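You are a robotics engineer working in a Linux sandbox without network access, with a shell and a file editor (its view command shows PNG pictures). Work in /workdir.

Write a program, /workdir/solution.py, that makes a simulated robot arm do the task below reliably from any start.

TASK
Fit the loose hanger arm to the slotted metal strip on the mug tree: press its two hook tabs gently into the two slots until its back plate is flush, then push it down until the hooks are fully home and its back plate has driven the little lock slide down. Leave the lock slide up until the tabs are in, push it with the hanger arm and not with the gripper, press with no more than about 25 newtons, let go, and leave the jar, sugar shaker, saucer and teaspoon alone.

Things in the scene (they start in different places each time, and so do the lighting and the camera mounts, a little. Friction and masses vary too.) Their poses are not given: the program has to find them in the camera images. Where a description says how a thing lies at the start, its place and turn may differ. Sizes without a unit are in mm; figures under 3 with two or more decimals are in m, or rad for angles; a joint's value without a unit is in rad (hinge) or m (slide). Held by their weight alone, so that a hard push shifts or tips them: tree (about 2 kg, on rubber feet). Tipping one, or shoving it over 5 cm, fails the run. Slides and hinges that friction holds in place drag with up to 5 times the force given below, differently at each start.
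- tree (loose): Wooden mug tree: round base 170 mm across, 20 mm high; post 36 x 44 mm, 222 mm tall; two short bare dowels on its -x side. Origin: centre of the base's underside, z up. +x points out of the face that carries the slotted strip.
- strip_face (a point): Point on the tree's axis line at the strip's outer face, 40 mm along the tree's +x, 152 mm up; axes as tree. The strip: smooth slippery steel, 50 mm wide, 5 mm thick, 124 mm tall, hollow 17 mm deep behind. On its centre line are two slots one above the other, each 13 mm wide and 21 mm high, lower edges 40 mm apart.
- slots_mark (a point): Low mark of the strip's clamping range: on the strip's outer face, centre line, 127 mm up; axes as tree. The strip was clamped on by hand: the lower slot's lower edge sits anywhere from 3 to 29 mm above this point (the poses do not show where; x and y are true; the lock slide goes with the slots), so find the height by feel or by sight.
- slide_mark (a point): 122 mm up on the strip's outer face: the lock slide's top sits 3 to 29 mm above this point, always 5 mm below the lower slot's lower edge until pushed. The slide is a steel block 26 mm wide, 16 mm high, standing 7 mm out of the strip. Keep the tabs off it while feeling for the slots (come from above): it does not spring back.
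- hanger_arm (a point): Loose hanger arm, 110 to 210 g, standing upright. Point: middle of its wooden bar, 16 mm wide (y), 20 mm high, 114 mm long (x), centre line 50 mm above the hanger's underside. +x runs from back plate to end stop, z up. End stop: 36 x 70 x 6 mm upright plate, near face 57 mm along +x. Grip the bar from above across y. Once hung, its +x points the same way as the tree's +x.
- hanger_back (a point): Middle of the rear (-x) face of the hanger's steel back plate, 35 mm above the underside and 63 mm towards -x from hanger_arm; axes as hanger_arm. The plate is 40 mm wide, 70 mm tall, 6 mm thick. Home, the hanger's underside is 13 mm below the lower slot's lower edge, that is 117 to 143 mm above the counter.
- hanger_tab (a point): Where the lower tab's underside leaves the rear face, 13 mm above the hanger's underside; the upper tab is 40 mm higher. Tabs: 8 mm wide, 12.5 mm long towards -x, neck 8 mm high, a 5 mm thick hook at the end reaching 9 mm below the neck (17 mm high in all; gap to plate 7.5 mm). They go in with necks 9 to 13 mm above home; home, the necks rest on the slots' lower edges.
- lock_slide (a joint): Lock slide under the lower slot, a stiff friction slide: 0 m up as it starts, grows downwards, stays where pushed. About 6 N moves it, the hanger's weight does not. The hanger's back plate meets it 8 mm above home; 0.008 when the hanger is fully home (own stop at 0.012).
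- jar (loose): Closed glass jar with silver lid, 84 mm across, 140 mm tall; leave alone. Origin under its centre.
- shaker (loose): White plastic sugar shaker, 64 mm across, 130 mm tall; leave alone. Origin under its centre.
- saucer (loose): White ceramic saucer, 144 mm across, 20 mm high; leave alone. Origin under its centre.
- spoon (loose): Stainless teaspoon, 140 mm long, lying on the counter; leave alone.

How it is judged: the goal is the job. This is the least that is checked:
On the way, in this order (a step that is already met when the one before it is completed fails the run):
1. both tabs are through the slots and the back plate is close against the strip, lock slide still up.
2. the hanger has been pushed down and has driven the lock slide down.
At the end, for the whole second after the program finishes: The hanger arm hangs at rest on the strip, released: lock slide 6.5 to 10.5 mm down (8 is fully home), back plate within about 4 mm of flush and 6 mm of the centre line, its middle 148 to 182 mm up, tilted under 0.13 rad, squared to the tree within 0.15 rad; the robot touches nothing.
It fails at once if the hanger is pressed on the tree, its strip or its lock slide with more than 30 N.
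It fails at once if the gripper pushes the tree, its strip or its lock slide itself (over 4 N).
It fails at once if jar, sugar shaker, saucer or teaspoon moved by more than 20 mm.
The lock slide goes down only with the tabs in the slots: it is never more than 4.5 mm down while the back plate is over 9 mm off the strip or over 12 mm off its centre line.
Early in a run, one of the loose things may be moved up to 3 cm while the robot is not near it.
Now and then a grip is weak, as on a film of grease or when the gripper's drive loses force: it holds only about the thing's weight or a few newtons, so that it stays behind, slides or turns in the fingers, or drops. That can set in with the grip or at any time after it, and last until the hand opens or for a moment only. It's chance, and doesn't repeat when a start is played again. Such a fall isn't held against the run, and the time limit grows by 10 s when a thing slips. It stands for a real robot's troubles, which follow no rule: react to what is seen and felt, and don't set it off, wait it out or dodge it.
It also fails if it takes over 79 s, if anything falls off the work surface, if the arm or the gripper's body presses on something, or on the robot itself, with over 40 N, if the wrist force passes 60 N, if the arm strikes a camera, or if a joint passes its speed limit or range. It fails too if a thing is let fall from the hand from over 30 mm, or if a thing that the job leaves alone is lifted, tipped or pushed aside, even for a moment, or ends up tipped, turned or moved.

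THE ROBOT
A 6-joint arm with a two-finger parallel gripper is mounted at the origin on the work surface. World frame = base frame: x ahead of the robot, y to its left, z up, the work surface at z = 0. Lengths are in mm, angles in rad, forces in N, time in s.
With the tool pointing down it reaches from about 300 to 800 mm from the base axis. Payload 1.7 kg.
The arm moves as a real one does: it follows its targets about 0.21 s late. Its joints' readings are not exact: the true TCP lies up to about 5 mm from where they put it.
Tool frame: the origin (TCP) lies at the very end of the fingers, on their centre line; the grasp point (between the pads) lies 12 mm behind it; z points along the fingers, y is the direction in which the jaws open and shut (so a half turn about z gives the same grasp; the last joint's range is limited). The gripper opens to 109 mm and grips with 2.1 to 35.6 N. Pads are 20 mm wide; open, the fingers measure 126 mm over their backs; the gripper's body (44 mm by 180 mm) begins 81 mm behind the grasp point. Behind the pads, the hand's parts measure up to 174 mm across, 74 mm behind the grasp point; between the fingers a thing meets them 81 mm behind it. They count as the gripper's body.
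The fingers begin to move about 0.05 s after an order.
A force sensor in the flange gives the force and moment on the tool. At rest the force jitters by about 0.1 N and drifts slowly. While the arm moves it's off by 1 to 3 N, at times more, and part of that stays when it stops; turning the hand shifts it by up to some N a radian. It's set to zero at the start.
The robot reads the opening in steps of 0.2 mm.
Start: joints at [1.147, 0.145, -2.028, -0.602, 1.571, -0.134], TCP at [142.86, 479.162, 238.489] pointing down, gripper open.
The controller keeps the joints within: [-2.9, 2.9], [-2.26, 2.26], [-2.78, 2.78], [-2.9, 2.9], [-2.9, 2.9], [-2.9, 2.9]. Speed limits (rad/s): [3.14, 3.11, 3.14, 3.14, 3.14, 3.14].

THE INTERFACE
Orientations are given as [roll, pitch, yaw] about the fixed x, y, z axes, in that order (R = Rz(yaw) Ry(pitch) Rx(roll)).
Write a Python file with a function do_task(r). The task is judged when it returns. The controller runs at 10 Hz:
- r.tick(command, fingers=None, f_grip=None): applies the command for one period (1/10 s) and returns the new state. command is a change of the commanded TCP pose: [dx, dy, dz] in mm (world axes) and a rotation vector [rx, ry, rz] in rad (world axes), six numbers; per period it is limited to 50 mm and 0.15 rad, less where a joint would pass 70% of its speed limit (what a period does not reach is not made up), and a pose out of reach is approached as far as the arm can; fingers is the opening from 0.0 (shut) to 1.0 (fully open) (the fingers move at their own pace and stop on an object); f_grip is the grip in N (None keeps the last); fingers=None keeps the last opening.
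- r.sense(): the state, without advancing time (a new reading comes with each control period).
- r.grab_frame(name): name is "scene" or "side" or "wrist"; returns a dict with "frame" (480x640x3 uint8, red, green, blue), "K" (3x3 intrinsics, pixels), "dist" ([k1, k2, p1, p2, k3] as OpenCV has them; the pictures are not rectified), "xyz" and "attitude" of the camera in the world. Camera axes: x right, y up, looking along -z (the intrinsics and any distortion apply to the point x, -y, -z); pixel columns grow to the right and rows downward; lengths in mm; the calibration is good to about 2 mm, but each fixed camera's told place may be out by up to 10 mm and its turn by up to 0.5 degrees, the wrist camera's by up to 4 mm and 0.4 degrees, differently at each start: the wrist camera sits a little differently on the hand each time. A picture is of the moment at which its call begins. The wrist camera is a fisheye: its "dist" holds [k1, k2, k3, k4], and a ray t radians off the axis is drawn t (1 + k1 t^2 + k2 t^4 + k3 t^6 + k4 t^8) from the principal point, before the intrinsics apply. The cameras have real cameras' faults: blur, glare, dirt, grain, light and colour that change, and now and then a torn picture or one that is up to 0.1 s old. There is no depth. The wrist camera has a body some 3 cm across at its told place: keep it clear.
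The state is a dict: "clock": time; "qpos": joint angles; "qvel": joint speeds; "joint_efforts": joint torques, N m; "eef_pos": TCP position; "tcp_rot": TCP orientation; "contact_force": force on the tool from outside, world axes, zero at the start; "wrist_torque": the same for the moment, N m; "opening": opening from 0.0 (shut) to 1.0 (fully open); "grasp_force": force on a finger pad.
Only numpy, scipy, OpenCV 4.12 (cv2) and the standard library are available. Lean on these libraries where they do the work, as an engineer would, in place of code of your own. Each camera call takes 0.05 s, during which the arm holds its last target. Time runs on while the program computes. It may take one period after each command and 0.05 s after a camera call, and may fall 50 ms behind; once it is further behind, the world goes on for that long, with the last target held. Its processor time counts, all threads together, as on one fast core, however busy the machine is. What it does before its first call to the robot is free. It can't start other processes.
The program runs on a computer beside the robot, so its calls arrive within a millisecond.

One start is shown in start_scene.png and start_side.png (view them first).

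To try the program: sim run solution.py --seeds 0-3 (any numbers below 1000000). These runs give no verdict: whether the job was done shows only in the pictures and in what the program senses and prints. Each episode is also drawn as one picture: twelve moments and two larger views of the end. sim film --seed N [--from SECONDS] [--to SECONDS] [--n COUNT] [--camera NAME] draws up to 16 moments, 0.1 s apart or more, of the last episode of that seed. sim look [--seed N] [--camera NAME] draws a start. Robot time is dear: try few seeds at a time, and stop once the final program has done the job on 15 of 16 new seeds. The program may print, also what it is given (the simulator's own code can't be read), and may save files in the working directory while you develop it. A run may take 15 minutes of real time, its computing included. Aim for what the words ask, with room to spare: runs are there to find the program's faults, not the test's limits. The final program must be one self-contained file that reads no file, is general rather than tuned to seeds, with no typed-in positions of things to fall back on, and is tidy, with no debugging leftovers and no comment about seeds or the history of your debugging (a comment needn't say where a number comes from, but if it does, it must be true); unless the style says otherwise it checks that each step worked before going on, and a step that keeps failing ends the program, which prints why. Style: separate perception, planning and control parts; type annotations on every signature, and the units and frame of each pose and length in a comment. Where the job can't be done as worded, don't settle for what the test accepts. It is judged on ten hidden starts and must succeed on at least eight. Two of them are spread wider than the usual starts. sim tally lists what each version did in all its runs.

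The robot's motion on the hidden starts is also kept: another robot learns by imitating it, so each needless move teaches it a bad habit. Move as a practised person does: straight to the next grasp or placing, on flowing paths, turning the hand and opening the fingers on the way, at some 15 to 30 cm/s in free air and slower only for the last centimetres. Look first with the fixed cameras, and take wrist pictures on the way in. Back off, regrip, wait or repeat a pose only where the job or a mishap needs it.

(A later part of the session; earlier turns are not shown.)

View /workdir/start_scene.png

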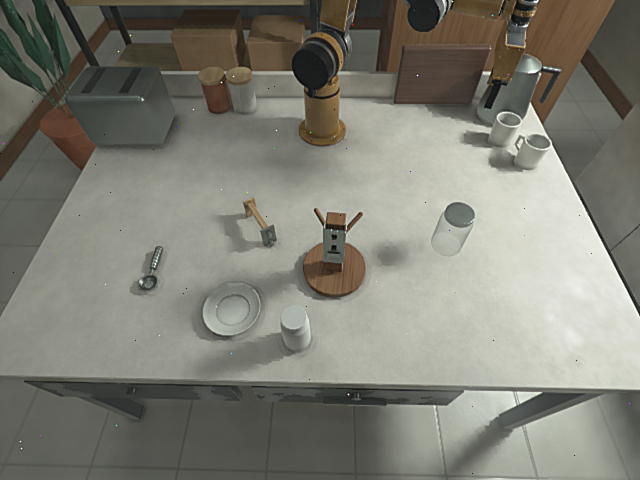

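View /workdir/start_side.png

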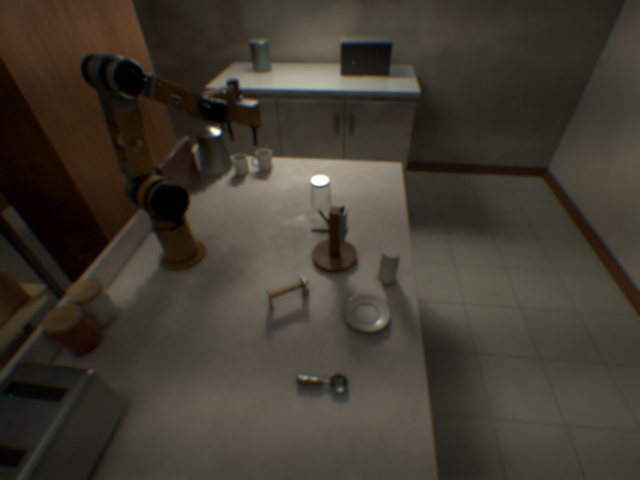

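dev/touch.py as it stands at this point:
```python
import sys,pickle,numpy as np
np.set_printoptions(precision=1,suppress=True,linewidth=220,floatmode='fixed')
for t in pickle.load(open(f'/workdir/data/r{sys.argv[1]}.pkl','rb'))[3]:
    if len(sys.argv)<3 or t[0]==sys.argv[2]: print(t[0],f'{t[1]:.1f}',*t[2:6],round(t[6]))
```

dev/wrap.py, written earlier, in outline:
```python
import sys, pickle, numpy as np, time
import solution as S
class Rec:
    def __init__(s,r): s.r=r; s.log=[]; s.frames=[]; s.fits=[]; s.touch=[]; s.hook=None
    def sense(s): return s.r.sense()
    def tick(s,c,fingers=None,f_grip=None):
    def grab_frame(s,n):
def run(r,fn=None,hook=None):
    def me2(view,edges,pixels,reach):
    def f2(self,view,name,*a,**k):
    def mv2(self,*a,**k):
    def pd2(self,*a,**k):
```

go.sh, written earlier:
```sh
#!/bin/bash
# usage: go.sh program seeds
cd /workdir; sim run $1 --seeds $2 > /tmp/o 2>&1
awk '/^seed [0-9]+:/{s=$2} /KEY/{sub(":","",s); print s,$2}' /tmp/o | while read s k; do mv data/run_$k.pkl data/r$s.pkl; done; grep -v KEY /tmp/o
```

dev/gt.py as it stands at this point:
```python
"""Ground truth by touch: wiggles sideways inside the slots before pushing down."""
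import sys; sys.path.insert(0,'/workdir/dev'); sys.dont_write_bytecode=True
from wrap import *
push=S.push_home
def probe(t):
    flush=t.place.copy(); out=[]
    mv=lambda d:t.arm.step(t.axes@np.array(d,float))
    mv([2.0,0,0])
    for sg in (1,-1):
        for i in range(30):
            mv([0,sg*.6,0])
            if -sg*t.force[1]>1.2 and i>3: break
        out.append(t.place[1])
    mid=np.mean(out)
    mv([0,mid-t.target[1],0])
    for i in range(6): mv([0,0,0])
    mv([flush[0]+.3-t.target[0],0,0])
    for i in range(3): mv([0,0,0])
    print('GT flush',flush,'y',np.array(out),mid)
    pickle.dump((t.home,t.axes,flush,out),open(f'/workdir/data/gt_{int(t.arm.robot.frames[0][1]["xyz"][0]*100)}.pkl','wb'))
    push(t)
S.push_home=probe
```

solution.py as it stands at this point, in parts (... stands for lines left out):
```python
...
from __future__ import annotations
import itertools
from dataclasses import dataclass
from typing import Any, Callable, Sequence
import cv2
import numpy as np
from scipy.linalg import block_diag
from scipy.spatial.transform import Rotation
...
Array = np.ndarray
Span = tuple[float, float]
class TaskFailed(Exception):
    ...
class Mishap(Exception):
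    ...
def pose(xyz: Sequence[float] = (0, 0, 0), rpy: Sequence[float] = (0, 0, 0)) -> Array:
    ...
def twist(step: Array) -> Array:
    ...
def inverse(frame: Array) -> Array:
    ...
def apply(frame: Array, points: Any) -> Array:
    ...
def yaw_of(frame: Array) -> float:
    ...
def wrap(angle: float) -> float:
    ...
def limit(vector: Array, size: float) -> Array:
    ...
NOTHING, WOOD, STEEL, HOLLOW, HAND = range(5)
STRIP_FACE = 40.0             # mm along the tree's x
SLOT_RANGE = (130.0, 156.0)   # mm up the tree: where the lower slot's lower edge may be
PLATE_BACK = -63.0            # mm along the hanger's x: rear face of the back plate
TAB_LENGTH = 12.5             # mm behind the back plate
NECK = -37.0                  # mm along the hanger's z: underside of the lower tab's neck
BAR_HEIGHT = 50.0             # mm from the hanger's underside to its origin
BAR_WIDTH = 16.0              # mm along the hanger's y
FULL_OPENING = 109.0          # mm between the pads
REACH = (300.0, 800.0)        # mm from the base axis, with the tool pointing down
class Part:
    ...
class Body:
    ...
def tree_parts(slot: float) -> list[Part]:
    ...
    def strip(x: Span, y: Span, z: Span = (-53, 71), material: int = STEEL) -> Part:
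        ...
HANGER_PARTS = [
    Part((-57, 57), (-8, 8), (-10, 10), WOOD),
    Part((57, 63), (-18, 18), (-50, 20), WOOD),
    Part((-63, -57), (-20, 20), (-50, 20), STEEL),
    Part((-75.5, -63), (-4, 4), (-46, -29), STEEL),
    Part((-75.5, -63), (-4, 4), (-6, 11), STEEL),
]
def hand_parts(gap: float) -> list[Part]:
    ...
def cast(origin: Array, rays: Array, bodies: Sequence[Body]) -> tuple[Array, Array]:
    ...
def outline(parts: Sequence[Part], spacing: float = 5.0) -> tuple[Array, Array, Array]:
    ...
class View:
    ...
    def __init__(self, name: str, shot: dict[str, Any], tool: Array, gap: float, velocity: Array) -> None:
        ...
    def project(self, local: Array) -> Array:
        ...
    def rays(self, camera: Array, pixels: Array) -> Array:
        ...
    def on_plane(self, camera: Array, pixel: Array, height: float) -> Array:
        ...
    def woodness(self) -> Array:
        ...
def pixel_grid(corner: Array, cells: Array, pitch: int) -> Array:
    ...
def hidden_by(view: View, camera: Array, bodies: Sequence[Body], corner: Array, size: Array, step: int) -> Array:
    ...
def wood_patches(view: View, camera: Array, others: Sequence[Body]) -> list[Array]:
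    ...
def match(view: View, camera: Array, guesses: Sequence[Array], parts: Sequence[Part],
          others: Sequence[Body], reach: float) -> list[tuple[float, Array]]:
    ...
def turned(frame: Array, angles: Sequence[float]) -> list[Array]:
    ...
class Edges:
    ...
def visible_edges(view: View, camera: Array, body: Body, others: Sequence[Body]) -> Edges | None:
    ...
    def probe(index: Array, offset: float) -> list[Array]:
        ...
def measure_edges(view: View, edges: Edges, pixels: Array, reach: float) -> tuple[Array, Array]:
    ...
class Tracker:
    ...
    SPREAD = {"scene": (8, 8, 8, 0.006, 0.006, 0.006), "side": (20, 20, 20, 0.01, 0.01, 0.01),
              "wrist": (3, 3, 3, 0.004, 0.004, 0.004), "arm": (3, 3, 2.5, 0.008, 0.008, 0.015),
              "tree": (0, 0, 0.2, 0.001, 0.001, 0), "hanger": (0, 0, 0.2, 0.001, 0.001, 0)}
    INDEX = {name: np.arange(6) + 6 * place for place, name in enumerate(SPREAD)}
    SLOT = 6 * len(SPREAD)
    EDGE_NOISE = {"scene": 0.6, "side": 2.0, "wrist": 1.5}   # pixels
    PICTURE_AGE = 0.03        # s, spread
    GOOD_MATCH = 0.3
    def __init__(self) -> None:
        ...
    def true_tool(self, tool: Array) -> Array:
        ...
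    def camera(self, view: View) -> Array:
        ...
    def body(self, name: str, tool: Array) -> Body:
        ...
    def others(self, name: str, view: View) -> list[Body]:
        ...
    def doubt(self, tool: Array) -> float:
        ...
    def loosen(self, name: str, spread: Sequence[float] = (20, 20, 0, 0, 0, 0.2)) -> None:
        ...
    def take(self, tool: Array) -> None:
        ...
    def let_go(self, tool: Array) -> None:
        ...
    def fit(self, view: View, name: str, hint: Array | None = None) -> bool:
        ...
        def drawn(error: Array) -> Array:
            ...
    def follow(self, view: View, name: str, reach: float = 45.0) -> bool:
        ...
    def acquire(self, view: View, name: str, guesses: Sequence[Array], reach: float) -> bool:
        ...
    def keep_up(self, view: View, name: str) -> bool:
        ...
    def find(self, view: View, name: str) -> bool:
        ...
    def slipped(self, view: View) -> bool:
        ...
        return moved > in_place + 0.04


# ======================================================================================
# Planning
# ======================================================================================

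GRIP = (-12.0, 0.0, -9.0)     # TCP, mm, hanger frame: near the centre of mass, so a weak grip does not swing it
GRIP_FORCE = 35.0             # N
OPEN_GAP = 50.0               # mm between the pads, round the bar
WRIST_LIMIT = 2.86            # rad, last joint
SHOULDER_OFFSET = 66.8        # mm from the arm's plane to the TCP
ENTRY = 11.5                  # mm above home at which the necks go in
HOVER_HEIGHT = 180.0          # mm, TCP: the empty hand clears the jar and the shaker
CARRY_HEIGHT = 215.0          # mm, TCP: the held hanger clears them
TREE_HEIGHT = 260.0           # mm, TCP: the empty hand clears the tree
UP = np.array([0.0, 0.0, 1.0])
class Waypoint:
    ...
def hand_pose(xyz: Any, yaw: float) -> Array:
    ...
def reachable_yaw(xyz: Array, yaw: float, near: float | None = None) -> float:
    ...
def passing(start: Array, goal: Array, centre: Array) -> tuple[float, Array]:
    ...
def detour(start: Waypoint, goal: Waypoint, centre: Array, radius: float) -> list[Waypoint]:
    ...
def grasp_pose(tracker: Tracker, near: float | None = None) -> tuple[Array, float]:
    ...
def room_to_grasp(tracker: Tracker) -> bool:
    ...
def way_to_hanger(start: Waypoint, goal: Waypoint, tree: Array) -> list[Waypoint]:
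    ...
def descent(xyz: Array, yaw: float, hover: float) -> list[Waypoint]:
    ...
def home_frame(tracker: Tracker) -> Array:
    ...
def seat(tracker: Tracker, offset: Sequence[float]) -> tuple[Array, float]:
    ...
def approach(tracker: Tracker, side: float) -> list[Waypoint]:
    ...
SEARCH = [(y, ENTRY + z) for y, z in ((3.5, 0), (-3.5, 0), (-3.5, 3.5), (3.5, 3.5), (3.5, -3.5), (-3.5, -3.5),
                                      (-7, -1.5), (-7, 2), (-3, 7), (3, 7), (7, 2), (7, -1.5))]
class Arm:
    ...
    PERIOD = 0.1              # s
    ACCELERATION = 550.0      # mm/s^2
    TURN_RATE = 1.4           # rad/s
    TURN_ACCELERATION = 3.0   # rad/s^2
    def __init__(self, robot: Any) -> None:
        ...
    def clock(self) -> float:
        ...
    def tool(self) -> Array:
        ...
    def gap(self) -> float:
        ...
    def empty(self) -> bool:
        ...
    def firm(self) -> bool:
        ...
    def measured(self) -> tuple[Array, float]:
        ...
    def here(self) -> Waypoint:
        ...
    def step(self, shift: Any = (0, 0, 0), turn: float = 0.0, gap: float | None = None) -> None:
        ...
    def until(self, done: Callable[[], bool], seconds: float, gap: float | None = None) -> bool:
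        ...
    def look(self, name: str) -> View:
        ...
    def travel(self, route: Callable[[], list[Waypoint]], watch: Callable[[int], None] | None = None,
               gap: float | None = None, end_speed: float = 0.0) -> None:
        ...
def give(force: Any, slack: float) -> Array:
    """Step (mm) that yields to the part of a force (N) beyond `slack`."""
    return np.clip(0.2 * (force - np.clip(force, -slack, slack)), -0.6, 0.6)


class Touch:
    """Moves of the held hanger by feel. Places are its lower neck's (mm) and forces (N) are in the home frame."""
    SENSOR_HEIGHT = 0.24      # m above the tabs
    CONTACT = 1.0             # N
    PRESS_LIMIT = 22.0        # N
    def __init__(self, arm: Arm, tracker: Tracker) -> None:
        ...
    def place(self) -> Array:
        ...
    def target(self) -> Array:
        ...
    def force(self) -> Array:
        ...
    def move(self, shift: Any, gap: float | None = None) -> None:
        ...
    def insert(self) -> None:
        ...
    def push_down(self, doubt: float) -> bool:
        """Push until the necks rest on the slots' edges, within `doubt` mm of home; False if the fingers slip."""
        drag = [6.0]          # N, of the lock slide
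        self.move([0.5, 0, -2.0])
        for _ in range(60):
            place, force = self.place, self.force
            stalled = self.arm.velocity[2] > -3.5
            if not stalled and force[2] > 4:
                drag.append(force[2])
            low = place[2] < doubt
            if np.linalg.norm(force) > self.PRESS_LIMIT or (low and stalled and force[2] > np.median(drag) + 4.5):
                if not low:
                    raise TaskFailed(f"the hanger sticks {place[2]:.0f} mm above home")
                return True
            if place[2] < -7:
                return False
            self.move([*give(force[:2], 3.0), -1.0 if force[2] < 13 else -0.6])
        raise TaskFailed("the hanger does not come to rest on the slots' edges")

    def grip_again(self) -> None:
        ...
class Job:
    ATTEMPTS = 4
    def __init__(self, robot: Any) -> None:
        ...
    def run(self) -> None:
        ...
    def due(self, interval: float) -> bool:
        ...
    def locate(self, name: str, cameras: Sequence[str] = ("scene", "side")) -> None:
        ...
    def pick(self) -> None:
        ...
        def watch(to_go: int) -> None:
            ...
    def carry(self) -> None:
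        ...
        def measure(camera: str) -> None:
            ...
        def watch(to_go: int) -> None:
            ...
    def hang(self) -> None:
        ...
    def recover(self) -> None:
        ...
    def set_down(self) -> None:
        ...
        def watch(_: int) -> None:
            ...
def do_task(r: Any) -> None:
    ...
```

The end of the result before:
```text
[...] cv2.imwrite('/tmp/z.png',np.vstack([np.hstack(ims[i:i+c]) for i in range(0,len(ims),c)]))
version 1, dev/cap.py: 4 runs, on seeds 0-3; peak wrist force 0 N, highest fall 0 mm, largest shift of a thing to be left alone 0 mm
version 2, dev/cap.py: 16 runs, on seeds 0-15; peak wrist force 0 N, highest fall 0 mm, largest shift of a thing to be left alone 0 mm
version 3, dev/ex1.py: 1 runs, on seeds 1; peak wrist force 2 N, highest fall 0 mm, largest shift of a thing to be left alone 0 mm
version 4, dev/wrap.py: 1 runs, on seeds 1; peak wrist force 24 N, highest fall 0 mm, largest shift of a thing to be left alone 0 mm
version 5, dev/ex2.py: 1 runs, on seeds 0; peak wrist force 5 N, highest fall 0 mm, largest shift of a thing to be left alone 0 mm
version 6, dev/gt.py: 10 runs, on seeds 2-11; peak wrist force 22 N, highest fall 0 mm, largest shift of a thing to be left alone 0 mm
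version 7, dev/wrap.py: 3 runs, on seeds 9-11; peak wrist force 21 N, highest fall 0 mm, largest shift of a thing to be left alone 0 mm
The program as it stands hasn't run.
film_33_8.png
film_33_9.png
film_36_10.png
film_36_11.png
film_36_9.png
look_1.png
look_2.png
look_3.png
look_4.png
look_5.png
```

```bash
cd /workdir; sed -n 708,716p solution.py; for s in 9 10 11; do echo == $s; python3 dev/touch.py $s; done
```

View /workdir/pics/film_36_11.png

```text
        return view

    def travel(self, route: Callable[[], list[Waypoint]], watch: Callable[[int], None] | None = None,
               gap: float | None = None, end_speed: float = 0.0) -> None:
        """Follow a route that may shift on the way, calling `watch` each period with the number of legs to go."""
        leg, velocity, spin = 0, np.zeros(3), 0.0
        while True:
            points = route()
            goal, to_go = points[leg], len(points) - 1 - leg
== 9
in 7.9 [19.9 -0.1 11.1] [22.6  0.4 12.7] [ 0.1 -0.0  0.2] [0.2 0.0 0.2] 35
in 8.0 [18.3 -0.2 10.8] [21.6  0.3 12.4] [ 0.2 -0.0  0.4] [ 0.2 -0.1  0.4] 35
in 8.1 [16.7 -0.3 10.6] [20.2  0.3 11.9] [0.1 0.0 0.3] [-0.1 -0.6  0.3] 35
in 8.2 [15.1 -0.4 10.5] [18.7  0.2 11.7] [ 0.1 -0.0  0.2] [ 0.0 -0.4  0.2] 35
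in 8.3 [13.5 -0.4 10.5] [17.1  0.0 11.5] [ 0.1 -0.0  0.3] [ 0.2 -0.3  0.3] 35
in 8.4 [12.7 -0.4 10.5] [15.5 -0.0 11.4] [ 0.0 -0.0  0.0] [-0.0  0.0  0.0] 35
in 8.5 [11.9 -0.4 10.5] [14.2 -0.1 11.4] [ 0.2 -0.0  0.6] [-0.2 -0.0  0.6] 35
in 8.6 [11.1 -0.4 10.5] [13.2 -0.1 11.4] [ 0.2 -0.0  0.6] [-0.0  0.2  0.6] 35
in 8.7 [10.3 -0.4 10.5] [12.3 -0.1 11.3] [ 0.1 -0.0  0.3] [-0.0  0.3  0.3] 35
in 8.8 [ 9.5 -0.4 10.5] [11.5 -0.1 11.3] [0.2 0.0 0.7] [0.1 0.0 0.7] 35
in 8.9 [ 8.7 -0.4 10.5] [10.6 -0.1 11.3] [ 0.2 -0.0  0.5] [ 0.9 -0.2  0.5] 35
in 9.0 [ 7.9 -0.4 10.5] [ 9.8 -0.1 11.3] [ 0.2 -0.0  0.3] [ 0.4 -0.1  0.3] 35
in 9.1 [ 6.3 -0.4 10.5] [ 9.0 -0.1 11.3] [ 0.1 -0.0  0.3] [-0.1 -0.1  0.3] 35
in 9.2 [ 4.7 -0.4 10.5] [ 7.9 -0.1 11.3] [0.2 0.0 0.7] [ 0.2 -0.2  0.7] 35
in 9.3 [ 3.1 -0.4 10.5] [ 6.5 -0.1 11.2] [ 0.1 -0.0  0.3] [ 0.1 -0.3  0.3] 35
in 9.4 [ 1.5 -0.4 10.5] [ 5.0 -0.1 11.3] [ 0.1 -0.0  0.2] [ 0.2 -0.1  0.2] 35
in 9.5 [ 0.7 -0.4 10.5] [ 3.4 -0.1 11.3] [ 0.1 -0.0  0.2] [-0.2 -0.6  0.2] 35
in 9.6 [-0.1 -0.4 10.5] [ 2.1 -0.1 11.3] [0.1 0.0 0.5] [-0.2 -0.2  0.5] 35
in 9.7 [-0.9 -0.4 10.5] [ 1.1 -0.1 11.3] [0.2 0.0 0.6] [ 0.2 -0.3  0.6] 35
in 9.8 [-1.7 -0.4 10.5] [ 0.3 -0.1 11.3] [0.2 0.0 0.8] [ 0.1 -0.5  0.8] 35
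in 9.9 [-2.5 -0.4 10.5] [-0.6 -0.0 11.2] [ 0.3 -0.0  1.1] [ 0.5 -0.5  1.1] 35
in 10.0 [-3.3 -0.4 10.5] [-0.7  0.1 11.6] [ 3.4  0.0 -0.6] [ 4.5 -0.1 -0.6] 35
push 10.1 [-2.8 -0.4  8.5] [-1.1  0.1 11.9] [ 5.1  0.0 -0.6] [ 6.3 -0.4 -0.6] 35
push 10.2 [-2.4 -0.4  7.5] [-1.1  0.1 11.9] [ 5.3  0.3 -0.2] [ 6.7  0.0 -0.2] 35
push 10.3 [-1.9 -0.4  6.5] [-1.0  0.0 12.0] [ 4.8  0.6 -0.9] [ 6.4  0.2 -0.9] 35
push 10.4 [-1.5 -0.4  5.5] [-0.8 -0.2 12.2] [ 4.2  0.7 -0.7] [ 5.8  0.6 -0.7] 35
push 10.5 [-1.3 -0.4  4.5] [-0.5 -0.6 11.6] [ 2.0 -0.0  1.0] [ 2.2 -0.0  1.0] 35
push 10.6 [-1.3 -0.4  3.5] [-0.6 -0.5  9.5] [2.5 0.0 1.3] [ 3.0 -0.0  1.3] 35
push 10.7 [-1.3 -0.4  2.5] [-0.4 -0.9  7.7] [2.5 2.1 8.6] [1.9 1.9 8.6] 35
push 10.8 [-1.3 -0.4  1.5] [ 0.1 -1.5  7.3] [ 1.8  2.8 11.7] [ 1.2  2.6 11.7] 35
push 10.9 [-1.3 -0.4  0.5] [ 0.5 -1.8  6.8] [ 3.2  3.1 13.1] [ 2.7  2.8 13.1] 35
push 11.0 [-1.3 -0.4 -0.1] [ 0.6 -1.9  6.1] [ 2.9  2.7 13.1] [ 2.3  2.5 13.1] 35
push 11.1 [-1.3 -0.4 -0.7] [ 0.6 -1.9  5.3] [ 2.9  2.7 13.2] [ 2.1  2.6 13.2] 35
push 11.2 [-1.3 -0.4 -1.3] [ 0.6 -1.9  4.5] [ 2.9  2.7 13.0] [ 2.1  2.0 13.0] 35
push 11.3 [-1.3 -0.4 -1.9] [ 0.6 -1.9  3.9] [ 2.9  2.7 13.3] [ 1.9  2.3 13.3] 35
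push 11.4 [-1.3 -0.4 -2.5] [ 0.6 -1.9  3.3] [ 2.8  2.7 13.2] [ 2.0  2.2 13.2] 35
push 11.5 [-1.3 -0.4 -3.1] [ 0.6 -1.9  2.7] [ 2.9  2.7 13.4] [ 1.8  2.1 13.4] 35
push 11.6 [-1.3 -0.4 -3.7] [ 0.6 -1.9  2.0] [ 2.8  2.7 13.1] [ 1.5  2.0 13.1] 35
push 11.7 [-1.3 -0.4 -4.3] [ 0.6 -1.9  1.4] [ 2.8  2.7 12.8] [ 1.8  2.2 12.8] 35
push 11.8 [-1.3 -0.4 -5.3] [ 0.6 -1.9  0.8] [ 2.8  2.7 12.9] [ 1.8  2.7 12.9] 35
push 11.9 [-1.3 -0.4 -6.3] [ 0.7 -2.0  0.2] [ 3.1  2.8 13.1] [ 1.9  2.1 13.1] 35
push 12.0 [-1.3 -0.4 -6.9] [ 0.7 -2.0 -0.6] [ 3.2  2.7 13.5] [ 2.4  1.9 13.5] 35
push 12.1 [-1.2 -0.4 -7.5] [ 0.8 -2.0 -1.5] [ 4.4  2.8 13.4] [ 3.4  2.5 13.4] 35
push 12.2 [-0.9 -0.4 -8.1] [ 1.1 -2.2 -1.8] [ 5.0  3.6 14.4] [ 4.2  3.4 14.4] 35
push 12.3 [-0.5 -0.3 -8.7] [ 1.4 -2.4 -2.1] [ 5.7  3.9 15.0] [ 5.0  3.7 15.0] 35
push 12.4 [ 0.0 -0.1 -9.3] [ 1.7 -2.6 -2.5] [ 6.5  4.3 15.6] [ 5.8  4.4 15.6] 35
push 12.5 [ 0.6  0.2 -9.9] [ 2.0 -2.9 -2.9] [ 7.2  4.8 17.1] [ 6.0  4.7 17.1] 35
push 12.6 [  1.2   0.5 -10.5] [ 2.3 -3.0 -3.3] [ 5.1  5.8 20.7] [ 2.4  5.8 20.7] 35
push 12.7 [ 1.2  0.5 -3.3] [ 1.5 -2.8 -4.9] [ 0.7 -0.0  3.3] [-0.0 -0.7  3.3] 0
== 10
in 8.2 [19.9 -0.0 11.1] [22.4  0.4 12.8] [ 0.1 -0.0  0.3] [ 0.1 -0.1  0.3] 35
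in 8.3 [18.3 -0.2 10.8] [21.4  0.4 12.4] [ 0.1 -0.0  0.4] [ 0.6 -0.2  0.4] 35
in 8.4 [16.7 -0.3 10.6] [20.0  0.4 11.9] [0.1 0.0 0.1] [ 0.4 -0.2  0.1] 35
in 8.5 [15.1 -0.3 10.4] [18.4  0.3 11.7] [-0.0  0.0 -0.4] [ 0.8 -0.5 -0.4] 35
in 8.6 [13.5 -0.4 10.4] [16.8  0.2 11.5] [ 0.2 -0.0  0.5] [ 0.3 -0.5  0.5] 35
in 8.7 [12.7 -0.5 10.4] [15.2  0.1 11.4] [0.1 0.0 0.0] [ 0.1 -0.5  0.0] 35
in 8.8 [11.9 -0.5 10.4] [13.9  0.1 11.4] [-0.1  0.1 -0.7] [ 0.1 -1.1 -0.7] 35
in 8.9 [11.1 -0.5 10.4] [12.9  0.0 11.4] [-0.0  0.0 -0.3] [-0.1 -0.7 -0.3] 35
in 9.0 [10.3 -0.5 10.4] [12.1 -0.0 11.3] [ 0.0  0.0 -0.2] [ 0.2 -0.4 -0.2] 35
in 9.1 [ 9.5 -0.5 10.4] [11.2  0.0 11.3] [ 0.0  0.1 -0.2] [ 0.6 -0.9 -0.2] 35
in 9.2 [ 8.7 -0.5 10.4] [10.4  0.0 11.2] [-0.0  0.1 -0.6] [ 0.6 -0.6 -0.6] 35
in 9.3 [ 7.9 -0.5 10.4] [ 9.6 -0.0 11.2] [-0.0  0.1 -0.7] [ 0.6 -0.9 -0.7] 35
in 9.4 [ 6.3 -0.5 10.4] [ 8.8 -0.0 11.3] [-0.0  0.1 -0.6] [ 0.7 -0.8 -0.6] 35
in 9.5 [ 4.7 -0.5 10.4] [ 7.7  0.0 11.2] [ 0.0  0.1 -0.6] [ 0.8 -0.9 -0.6] 35
in 9.6 [ 3.1 -0.5 10.4] [ 6.3 -0.0 11.2] [-0.0  0.1 -0.6] [ 0.4 -0.3 -0.6] 35
in 9.7 [ 1.5 -0.5 10.4] [ 4.8 -0.0 11.2] [-0.0  0.0 -0.4] [ 0.2 -0.4 -0.4] 35
in 9.8 [ 0.7 -0.5 10.4] [ 3.2 -0.0 11.3] [ 0.0  0.0 -0.1] [ 0.3 -1.1 -0.1] 35
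in 9.9 [-0.1 -0.5 10.4] [ 1.9  0.0 11.3] [ 0.1  0.0 -0.2] [ 0.3 -0.2 -0.2] 35
in 10.0 [-0.9 -0.5 10.4] [ 0.9  0.0 11.3] [-0.0  0.0 -0.3] [-0.1 -0.3 -0.3] 35
in 10.1 [-1.7 -0.5 10.4] [ 0.2  0.0 11.4] [ 1.5  0.1 -0.5] [ 1.4 -0.4 -0.5] 35
push 10.2 [-1.2 -0.5  8.4] [ 0.0  0.1 11.9] [ 3.8  0.1 -1.5] [ 4.9 -0.3 -1.5] 35
push 10.3 [-1.0 -0.5  7.4] [-0.0  0.1 12.0] [ 4.4 -0.0 -0.3] [ 5.5 -0.4 -0.3] 35
push 10.4 [-0.8 -0.5  6.4] [ 0.1  0.1 11.9] [ 3.7 -0.3  0.0] [ 4.9 -0.4  0.0] 35
push 10.5 [-0.6 -0.5  5.4] [ 0.1  0.1 11.8] [ 3.1 -0.1  0.3] [ 4.3 -0.5  0.3] 35
push 10.6 [-0.6 -0.5  4.4] [ 0.1  0.1 10.1] [3.6 0.0 0.4] [ 5.0 -0.5  0.4] 35
push 10.7 [-0.5 -0.5  3.4] [0.4 0.2 8.6] [ 2.4 -1.3  7.7] [ 2.1 -1.6  7.7] 35
push 10.8 [-0.5 -0.5  2.4] [1.0 0.5 8.0] [ 1.4 -0.5 12.2] [ 1.1 -0.9 12.2] 35
push 10.9 [-0.5 -0.5  1.4] [1.3 0.6 7.5] [ 2.3 -0.8 11.9] [ 1.7 -1.3 11.9] 35
push 11.0 [-0.5 -0.5  0.4] [1.4 0.7 6.7] [ 1.9 -1.1 11.9] [ 1.1 -0.9 11.9] 35
push 11.1 [-0.5 -0.5 -0.6] [1.4 0.7 5.6] [ 2.0 -1.0 12.4] [ 1.2 -1.3 12.4] 35
push 11.2 [-0.5 -0.5 -1.6] [1.4 0.7 4.6] [ 1.9 -1.0 11.9] [ 1.5 -1.2 11.9] 35
push 11.3 [-0.5 -0.5 -2.6] [1.4 0.7 3.6] [ 1.9 -1.0 11.8] [ 1.5 -1.6 11.8] 35
push 11.4 [-0.5 -0.5 -3.6] [1.5 0.7 2.6] [ 1.9 -1.1 11.9] [ 1.4 -1.3 11.9] 35
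push 11.5 [-0.5 -0.5 -4.6] [1.4 0.7 1.6] [ 1.9 -1.1 12.2] [ 1.6 -1.7 12.2] 35
push 11.6 [-0.5 -0.5 -5.6] [1.5 0.7 0.6] [ 1.9 -1.1 12.1] [ 1.8 -1.3 12.1] 35
push 11.7 [-0.5 -0.5 -6.6] [ 1.5  0.7 -0.4] [ 1.8 -1.0 12.0] [ 1.6 -1.4 12.0] 35
push 11.8 [-0.5 -0.5 -7.6] [ 1.8  0.8 -1.0] [ 3.2 -1.1 12.4] [ 2.9 -1.3 12.4] 35
push 11.9 [-0.5 -0.5 -8.6] [ 2.2  0.9 -1.6] [ 3.9 -1.3 13.1] [ 3.3 -1.8 13.1] 35
push 12.0 [-0.3 -0.5 -9.2] [ 2.5  1.0 -2.1] [ 2.7 -1.4 16.9] [ 0.9 -2.0 16.9] 35
push 12.1 [-0.3 -0.5 -9.8] [ 2.8  1.2 -2.4] [ 0.9 -1.6 20.9] [-2.2 -1.8 20.9] 35
push 12.2 [-0.3 -0.5 -2.4] [ 1.9  0.9 -4.3] [0.7 0.1 2.4] [ 1.2 -0.8  2.4] 0
== 11
in 9.8 [19.9 -0.1 11.1] [22.2  0.5 12.8] [ 0.2 -0.0  0.7] [ 0.6 -0.1  0.7] 35
in 9.9 [18.3 -0.2 10.8] [21.3  0.4 12.4] [ 0.2 -0.0  0.5] [-0.0 -0.4  0.5] 35
in 10.0 [16.7 -0.3 10.6] [19.9  0.3 11.9] [ 0.1 -0.1  0.4] [-0.0  0.2  0.4] 35
in 10.1 [15.1 -0.4 10.5] [18.4  0.2 11.6] [ 0.1 -0.0  0.5] [0.4 0.4 0.5] 35
in 10.2 [13.5 -0.4 10.4] [16.8  0.2 11.5] [ 0.1 -0.0  0.1] [ 1.1 -0.4  0.1] 35
in 10.3 [12.7 -0.5 10.4] [15.2  0.1 11.4] [ 0.1 -0.0  0.3] [0.9 0.0 0.3] 35
in 10.4 [11.9 -0.5 10.4] [13.9  0.0 11.4] [-0.0 -0.0 -0.1] [ 0.4  0.0 -0.1] 35
in 10.5 [11.1 -0.5 10.4] [12.9  0.0 11.4] [ 0.1 -0.0  0.1] [0.7 0.5 0.1] 35
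in 10.6 [10.3 -0.5 10.4] [12.0 -0.0 11.3] [ 0.0 -0.0 -0.0] [ 0.4  0.1 -0.0] 35
in 10.7 [ 9.5 -0.5 10.4] [11.2 -0.0 11.3] [-0.0 -0.0 -0.2] [ 0.4 -0.1 -0.2] 35
in 10.8 [ 8.7 -0.5 10.4] [10.4 -0.0 11.3] [-0.1 -0.0 -0.3] [ 0.5 -0.4 -0.3] 35
in 10.9 [ 7.9 -0.5 10.4] [ 9.6 -0.0 11.3] [-0.0 -0.0 -0.2] [ 0.5 -0.1 -0.2] 35
in 11.0 [ 6.3 -0.5 10.4] [ 8.8 -0.0 11.3] [-0.0 -0.0 -0.2] [ 0.5 -0.4 -0.2] 35
in 11.1 [ 4.7 -0.5 10.4] [ 7.7 -0.0 11.2] [-0.0 -0.0 -0.3] [ 0.3 -0.3 -0.3] 35
in 11.2 [ 3.1 -0.5 10.4] [ 6.3 -0.1 11.2] [ 0.0 -0.0 -0.1] [ 0.6 -0.4 -0.1] 35
in 11.3 [ 1.5 -0.5 10.4] [ 4.8 -0.0 11.3] [-0.0 -0.0 -0.0] [ 0.9 -0.2 -0.0] 35
in 11.4 [ 0.7 -0.5 10.4] [ 3.2  0.0 11.3] [ 0.0 -0.0 -0.0] [ 0.3 -0.2 -0.0] 35
in 11.5 [-0.1 -0.5 10.4] [ 2.2  0.0 11.6] [ 2.2 -0.1 -0.5] [ 3.0 -0.2 -0.5] 35
push 11.6 [ 0.4 -0.5  8.4] [ 1.8 -0.0 12.1] [ 4.7  0.2 -1.2] [ 5.4  0.0 -1.2] 35
push 11.7 [ 0.7 -0.5  7.4] [ 1.7 -0.0 12.1] [ 5.4 -0.1  0.2] [ 6.1 -0.2  0.2] 35
push 11.8 [ 1.2 -0.5  6.4] [ 1.8  0.0 12.0] [ 4.7 -0.6  0.9] [ 5.1 -0.6  0.9] 35
push 11.9 [ 1.6 -0.5  5.4] [ 1.8  0.1 12.0] [ 4.0 -0.7  0.7] [ 4.4 -0.9  0.7] 35
push 12.0 [ 1.8 -0.5  4.4] [ 1.9  0.2 11.2] [3.4 0.0 1.4] [3.6 0.4 1.4] 35
push 12.1 [ 1.8 -0.5  3.4] [2.4 0.3 9.5] [ 3.9 -1.4  8.7] [ 3.6 -1.3  8.7] 35
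push 12.2 [ 2.0 -0.5  2.4] [2.7 0.6 8.7] [ 1.0 -2.4 11.9] [ 0.1 -2.5 11.9] 35
push 12.3 [ 2.0 -0.5  1.4] [2.9 0.7 8.0] [-1.5 -2.7 13.1] [-2.7 -3.2 13.1] 35
push 12.4 [ 2.0 -0.5  0.8] [3.0 0.8 7.3] [-2.6 -2.4 14.9] [-4.7 -2.4 14.9] 35
push 12.5 [ 2.0 -0.5  0.2] [3.1 0.9 6.6] [-3.0 -2.5 15.2] [-5.7 -3.0 15.2] 35
push 12.6 [ 2.0 -0.5 -0.4] [3.0 1.1 6.1] [-2.9 -3.0 15.4] [-5.2 -3.4 15.4] 35
push 12.7 [ 2.0 -0.5 -1.0] [3.0 1.2 5.5] [-3.1 -2.9 15.6] [-5.7 -3.2 15.6] 35
push 12.8 [ 2.0 -0.5 -1.6] [3.1 1.2 5.1] [-3.1 -2.8 16.3] [-5.9 -3.1 16.3] 35
push 12.9 [ 2.0 -0.5 -2.2] [3.1 1.3 4.5] [-3.1 -2.7 16.6] [-6.6 -2.9 16.6] 35
push 13.0 [ 2.0 -0.5 -2.8] [3.1 1.4 4.0] [-3.1 -2.6 16.7] [-6.4 -2.6 16.7] 35
push 13.1 [ 2.0 -0.5 -3.4] [3.1 1.4 3.5] [-3.0 -2.5 17.1] [-6.5 -2.5 17.1] 35
push 13.2 [ 2.0 -0.5 -4.0] [3.1 1.5 2.9] [-3.0 -2.5 17.0] [-6.5 -2.4 17.0] 35
push 13.3 [ 2.0 -0.5 -4.6] [3.1 1.5 2.4] [-2.9 -2.4 17.0] [-6.3 -2.3 17.0] 35
push 13.4 [ 2.0 -0.5 -5.2] [3.2 1.5 1.8] [-3.0 -2.5 16.8] [-6.4 -2.4 16.8] 35
push 13.5 [ 2.0 -0.5 -5.8] [3.2 1.5 1.2] [-2.8 -2.4 17.2] [-6.8 -2.6 17.2] 35
push 13.6 [ 2.0 -0.5 -6.4] [3.4 1.6 1.0] [-2.9 -2.8 18.6] [-7.2 -3.0 18.6] 35
push 13.7 [ 2.0 -0.5 -7.0] [3.6 1.8 0.8] [-3.2 -2.9 19.7] [-7.3 -3.1 19.7] 35
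push 13.8 [ 1.9 -0.5 -7.6] [3.9 1.9 0.8] [-3.2 -3.3 21.4] [-7.6 -3.4 21.4] 35
push 13.9 [ 1.9 -0.5  0.8] [ 3.3  1.5 -1.1] [ 0.3 -0.1  1.4] [1.0 0.3 1.4] 0
```

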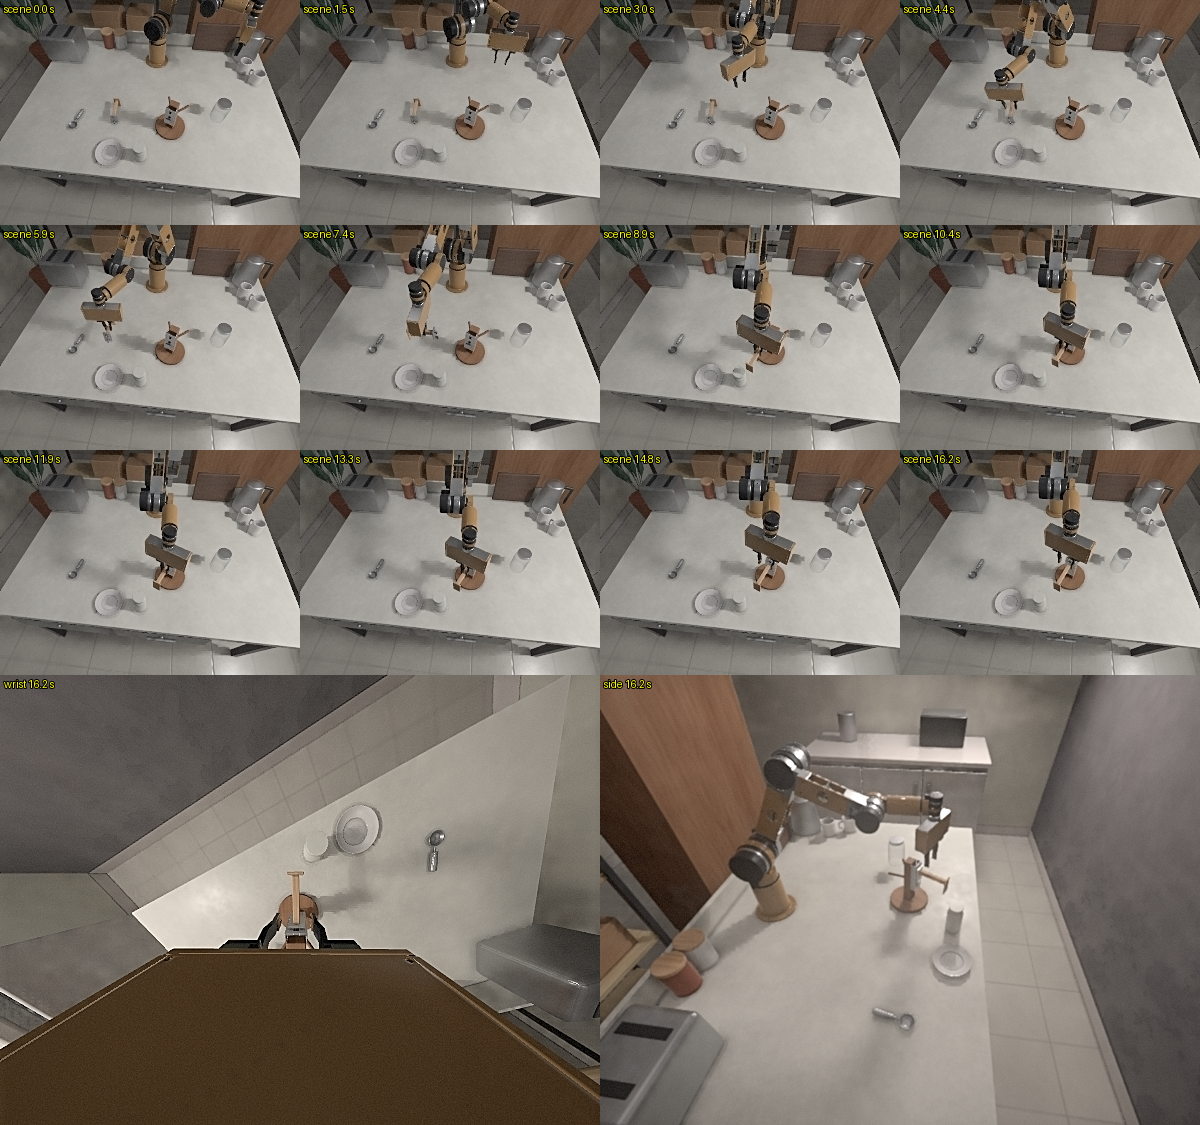

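```bash
cd /workdir; python3 - <<'E'
s=open('solution.py').read()
s=s.replace('GRIP = (-12.0, 0.0, -9.0)     # TCP, mm, hanger frame: near the centre of mass, so a weak grip does not swing it',
 'GRIP = (-38.0, 0.0, -9.0)     # TCP, mm, hanger frame: near the back plate, so the push does not wedge the hooks')
s=s.replace("self.move([*give(force[:2], 3.0), -1.0","self.move([*give(force[:2], 1.5), -1.0")
s=s.replace("            if place[2] < -7:\n","            if place[2] < -7 or not self.arm.firm:\n")
s=s.replace("PRESS_LIMIT = 22.0 ","PRESS_LIMIT = 23.0 ")
open('solution.py','w').write(s)
E
cat > dev/h_regrip.py <<'E'
"""Emulates a grip that goes weak as the push starts, until the hand opens."""
import sys; sys.path.insert(0,'/workdir/dev'); sys.dont_write_bytecode=True
import wrap
st={'on':False,'done':False}
def hook(R,fingers,f):
    if not st['done'] and any(t[0]=='push' for t in R.touch): st['on']=True; st['done']=True; print('weak at',R.log[-1][2]['clock'])
    if st['on'] and fingers is not None and fingers>0.18: st['on']=False
    return fingers,(2.1 if st['on'] else f)
def do_task(r): wrap.run(r,hook=hook)
E
dev/go.sh dev/wrap.py 11; python3 dev/touch.py 11 push; dev/go.sh dev/h_regrip.py 9;  python3 dev/touch.py 9 push
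```

```text
seed 11: ran (21.67 s, 0.12 s of it while the program computed)
  peaks (forces smoothed over 0.04 s; joint_speed as a share of its limit): {'wrist_N': 21.31, 'joint_speed': 0.38}
  printed:
    6.1 s: the grip has gone weak
    insert 15.8-17.7s flush [ 0.6 -0.  11.7] max |F| on the way [0.1 0.1 0.9]
    push ends 19.3s at [3.1 1.6 2. ] F [-2.8 -1.9 14.6] slide met at z 10.0 drag 9.6
    The hanger arm is home.
seed 11 drawn, picture: /workdir/pics/film_37_11.png
1 run
push 17.8 [-1.2 -0.5  8.4] [ 0.3 -0.1 12.0] [ 5.4  0.6 -1.8] [ 7.1  0.4 -1.8] 35
push 17.9 [-0.6 -0.5  7.4] [ 0.3 -0.1 12.1] [ 5.4  0.4 -1.3] [ 7.1  0.1 -1.3] 35
push 18.0 [-0.0 -0.5  6.4] [ 0.4 -0.0 12.1] [ 4.6 -0.0 -1.9] [ 6.3 -0.3 -1.9] 35
push 18.1 [ 0.6 -0.5  5.4] [ 0.6  0.1 12.3] [ 3.7 -0.2 -2.0] [ 5.5 -0.7 -2.0] 35
push 18.2 [ 1.0 -0.5  4.4] [ 0.8  0.3 12.0] [ 1.2 -0.1  0.1] [ 1.6 -0.7  0.1] 35
push 18.3 [ 1.0 -0.5  3.4] [ 1.1  0.4 10.0] [-0.6 -1.7  9.6] [-1.0 -2.0  9.6] 35
push 18.4 [ 1.0 -0.5  2.4] [1.5 0.7 8.8] [-1.3 -1.5  9.2] [-1.9 -1.8  9.2] 35
push 18.5 [ 1.0 -0.5  1.4] [1.9 0.9 8.2] [-1.3 -1.2  9.2] [-2.3 -1.6  9.2] 35
push 18.6 [ 1.0 -0.5  0.4] [2.3 1.2 7.7] [-1.3 -1.1  9.5] [-2.2 -1.4  9.5] 35
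push 18.7 [ 1.0 -0.5 -0.6] [2.5 1.2 7.0] [-1.2 -1.1  9.3] [-1.8 -1.1  9.3] 35
push 18.8 [ 1.0 -0.5 -1.6] [2.5 1.2 6.0] [-1.0 -1.1 10.0] [-2.1 -1.1 10.0] 35
push 18.9 [ 1.0 -0.5 -2.6] [2.5 1.2 4.9] [-1.0 -1.1  9.9] [-1.6 -1.0  9.9] 35
push 19.0 [ 1.0 -0.5 -3.6] [2.5 1.2 3.9] [-1.1 -1.1  9.9] [-2.3 -1.0  9.9] 35
push 19.1 [ 1.0 -0.5 -4.6] [2.5 1.2 2.9] [-1.1 -1.1  9.6] [-1.8 -1.3  9.6] 35
push 19.2 [ 1.0 -0.5 -5.6] [2.6 1.3 2.1] [-1.9 -1.8 12.5] [-2.8 -1.9 12.5] 35
push 19.3 [ 1.0 -0.6 -6.6] [3.1 1.6 2.0] [-2.1 -1.7 14.6] [-2.8 -1.9 14.6] 35
push 19.4 [ 1.0 -0.6  2.0] [2.6 1.3 0.4] [ 0.4 -0.0  1.0] [-0.4 -0.8  1.0] 0
seed 9: ran (12.45 s, 0.05 s of it while the program computed)
  peaks (forces smoothed over 0.04 s; joint_speed as a share of its limit): {'wrist_N': 26.28, 'joint_speed': 0.46}
  printed:
    insert 7.9-10.0s flush [-0.7 -0.  11.7] max |F| on the way [0.1 0.  0.7]
    weak at 10.1
    push ends 10.2s at [-1.5 -0.1 11.7] F [3.9 0.3 1.4] slide met at z None drag None
    10.2 s: the fingers slid down the bar
    insert 7.9-10.0s flush [-1.4 -0.8 11.4] max |F| on the way [0.1 0.  0.7]
    push ends 11.0s at [ 0.4 -2.9 10.5] F [-2.9  5.4 23.1] slide met at z 11.3 drag 17.0
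    Stopped: the hanger sticks 11 mm above home.
seed 9 drawn, picture: /workdir/pics/film_38_9.png
1 run
push 10.1 [-2.8 -0.4  8.5] [-1.1 -0.0 11.9] [ 5.4 -0.3 -0.9] [ 6.6 -0.6 -0.9] 35
push 10.2 [-2.2 -0.4  7.5] [-1.5 -0.1 11.7] [3.6 0.4 1.4] [3.9 0.3 1.4] 2
push 10.3 [-2.2 -0.4  8.0] [-1.9 -0.4 11.7] [ 0.4 -0.0  2.0] [-0.1 -0.5  2.0] 0
push 10.6 [-1.7 -0.4  6.0] [-1.3 -0.9 11.3] [ 2.3  2.7 11.2] [ 1.7  2.6 11.2] 36
push 10.7 [-1.5 -0.2  5.0] [-1.0 -1.3 11.1] [ 0.8  3.0 12.9] [ 0.1  2.9 12.9] 37
push 10.8 [-1.5  0.1  4.0] [-0.5 -2.0 10.8] [-1.1  3.2 17.0] [-1.8  3.1 17.0] 39
push 10.9 [-1.5  0.5  3.4] [ 0.1 -2.7 10.8] [-1.6  3.3 19.3] [-2.2  3.1 19.3] 40
push 11.0 [-1.5  0.8  2.8] [ 0.4 -2.9 10.5] [-1.9  5.1 23.1] [-2.9  5.4 23.1] 40
```

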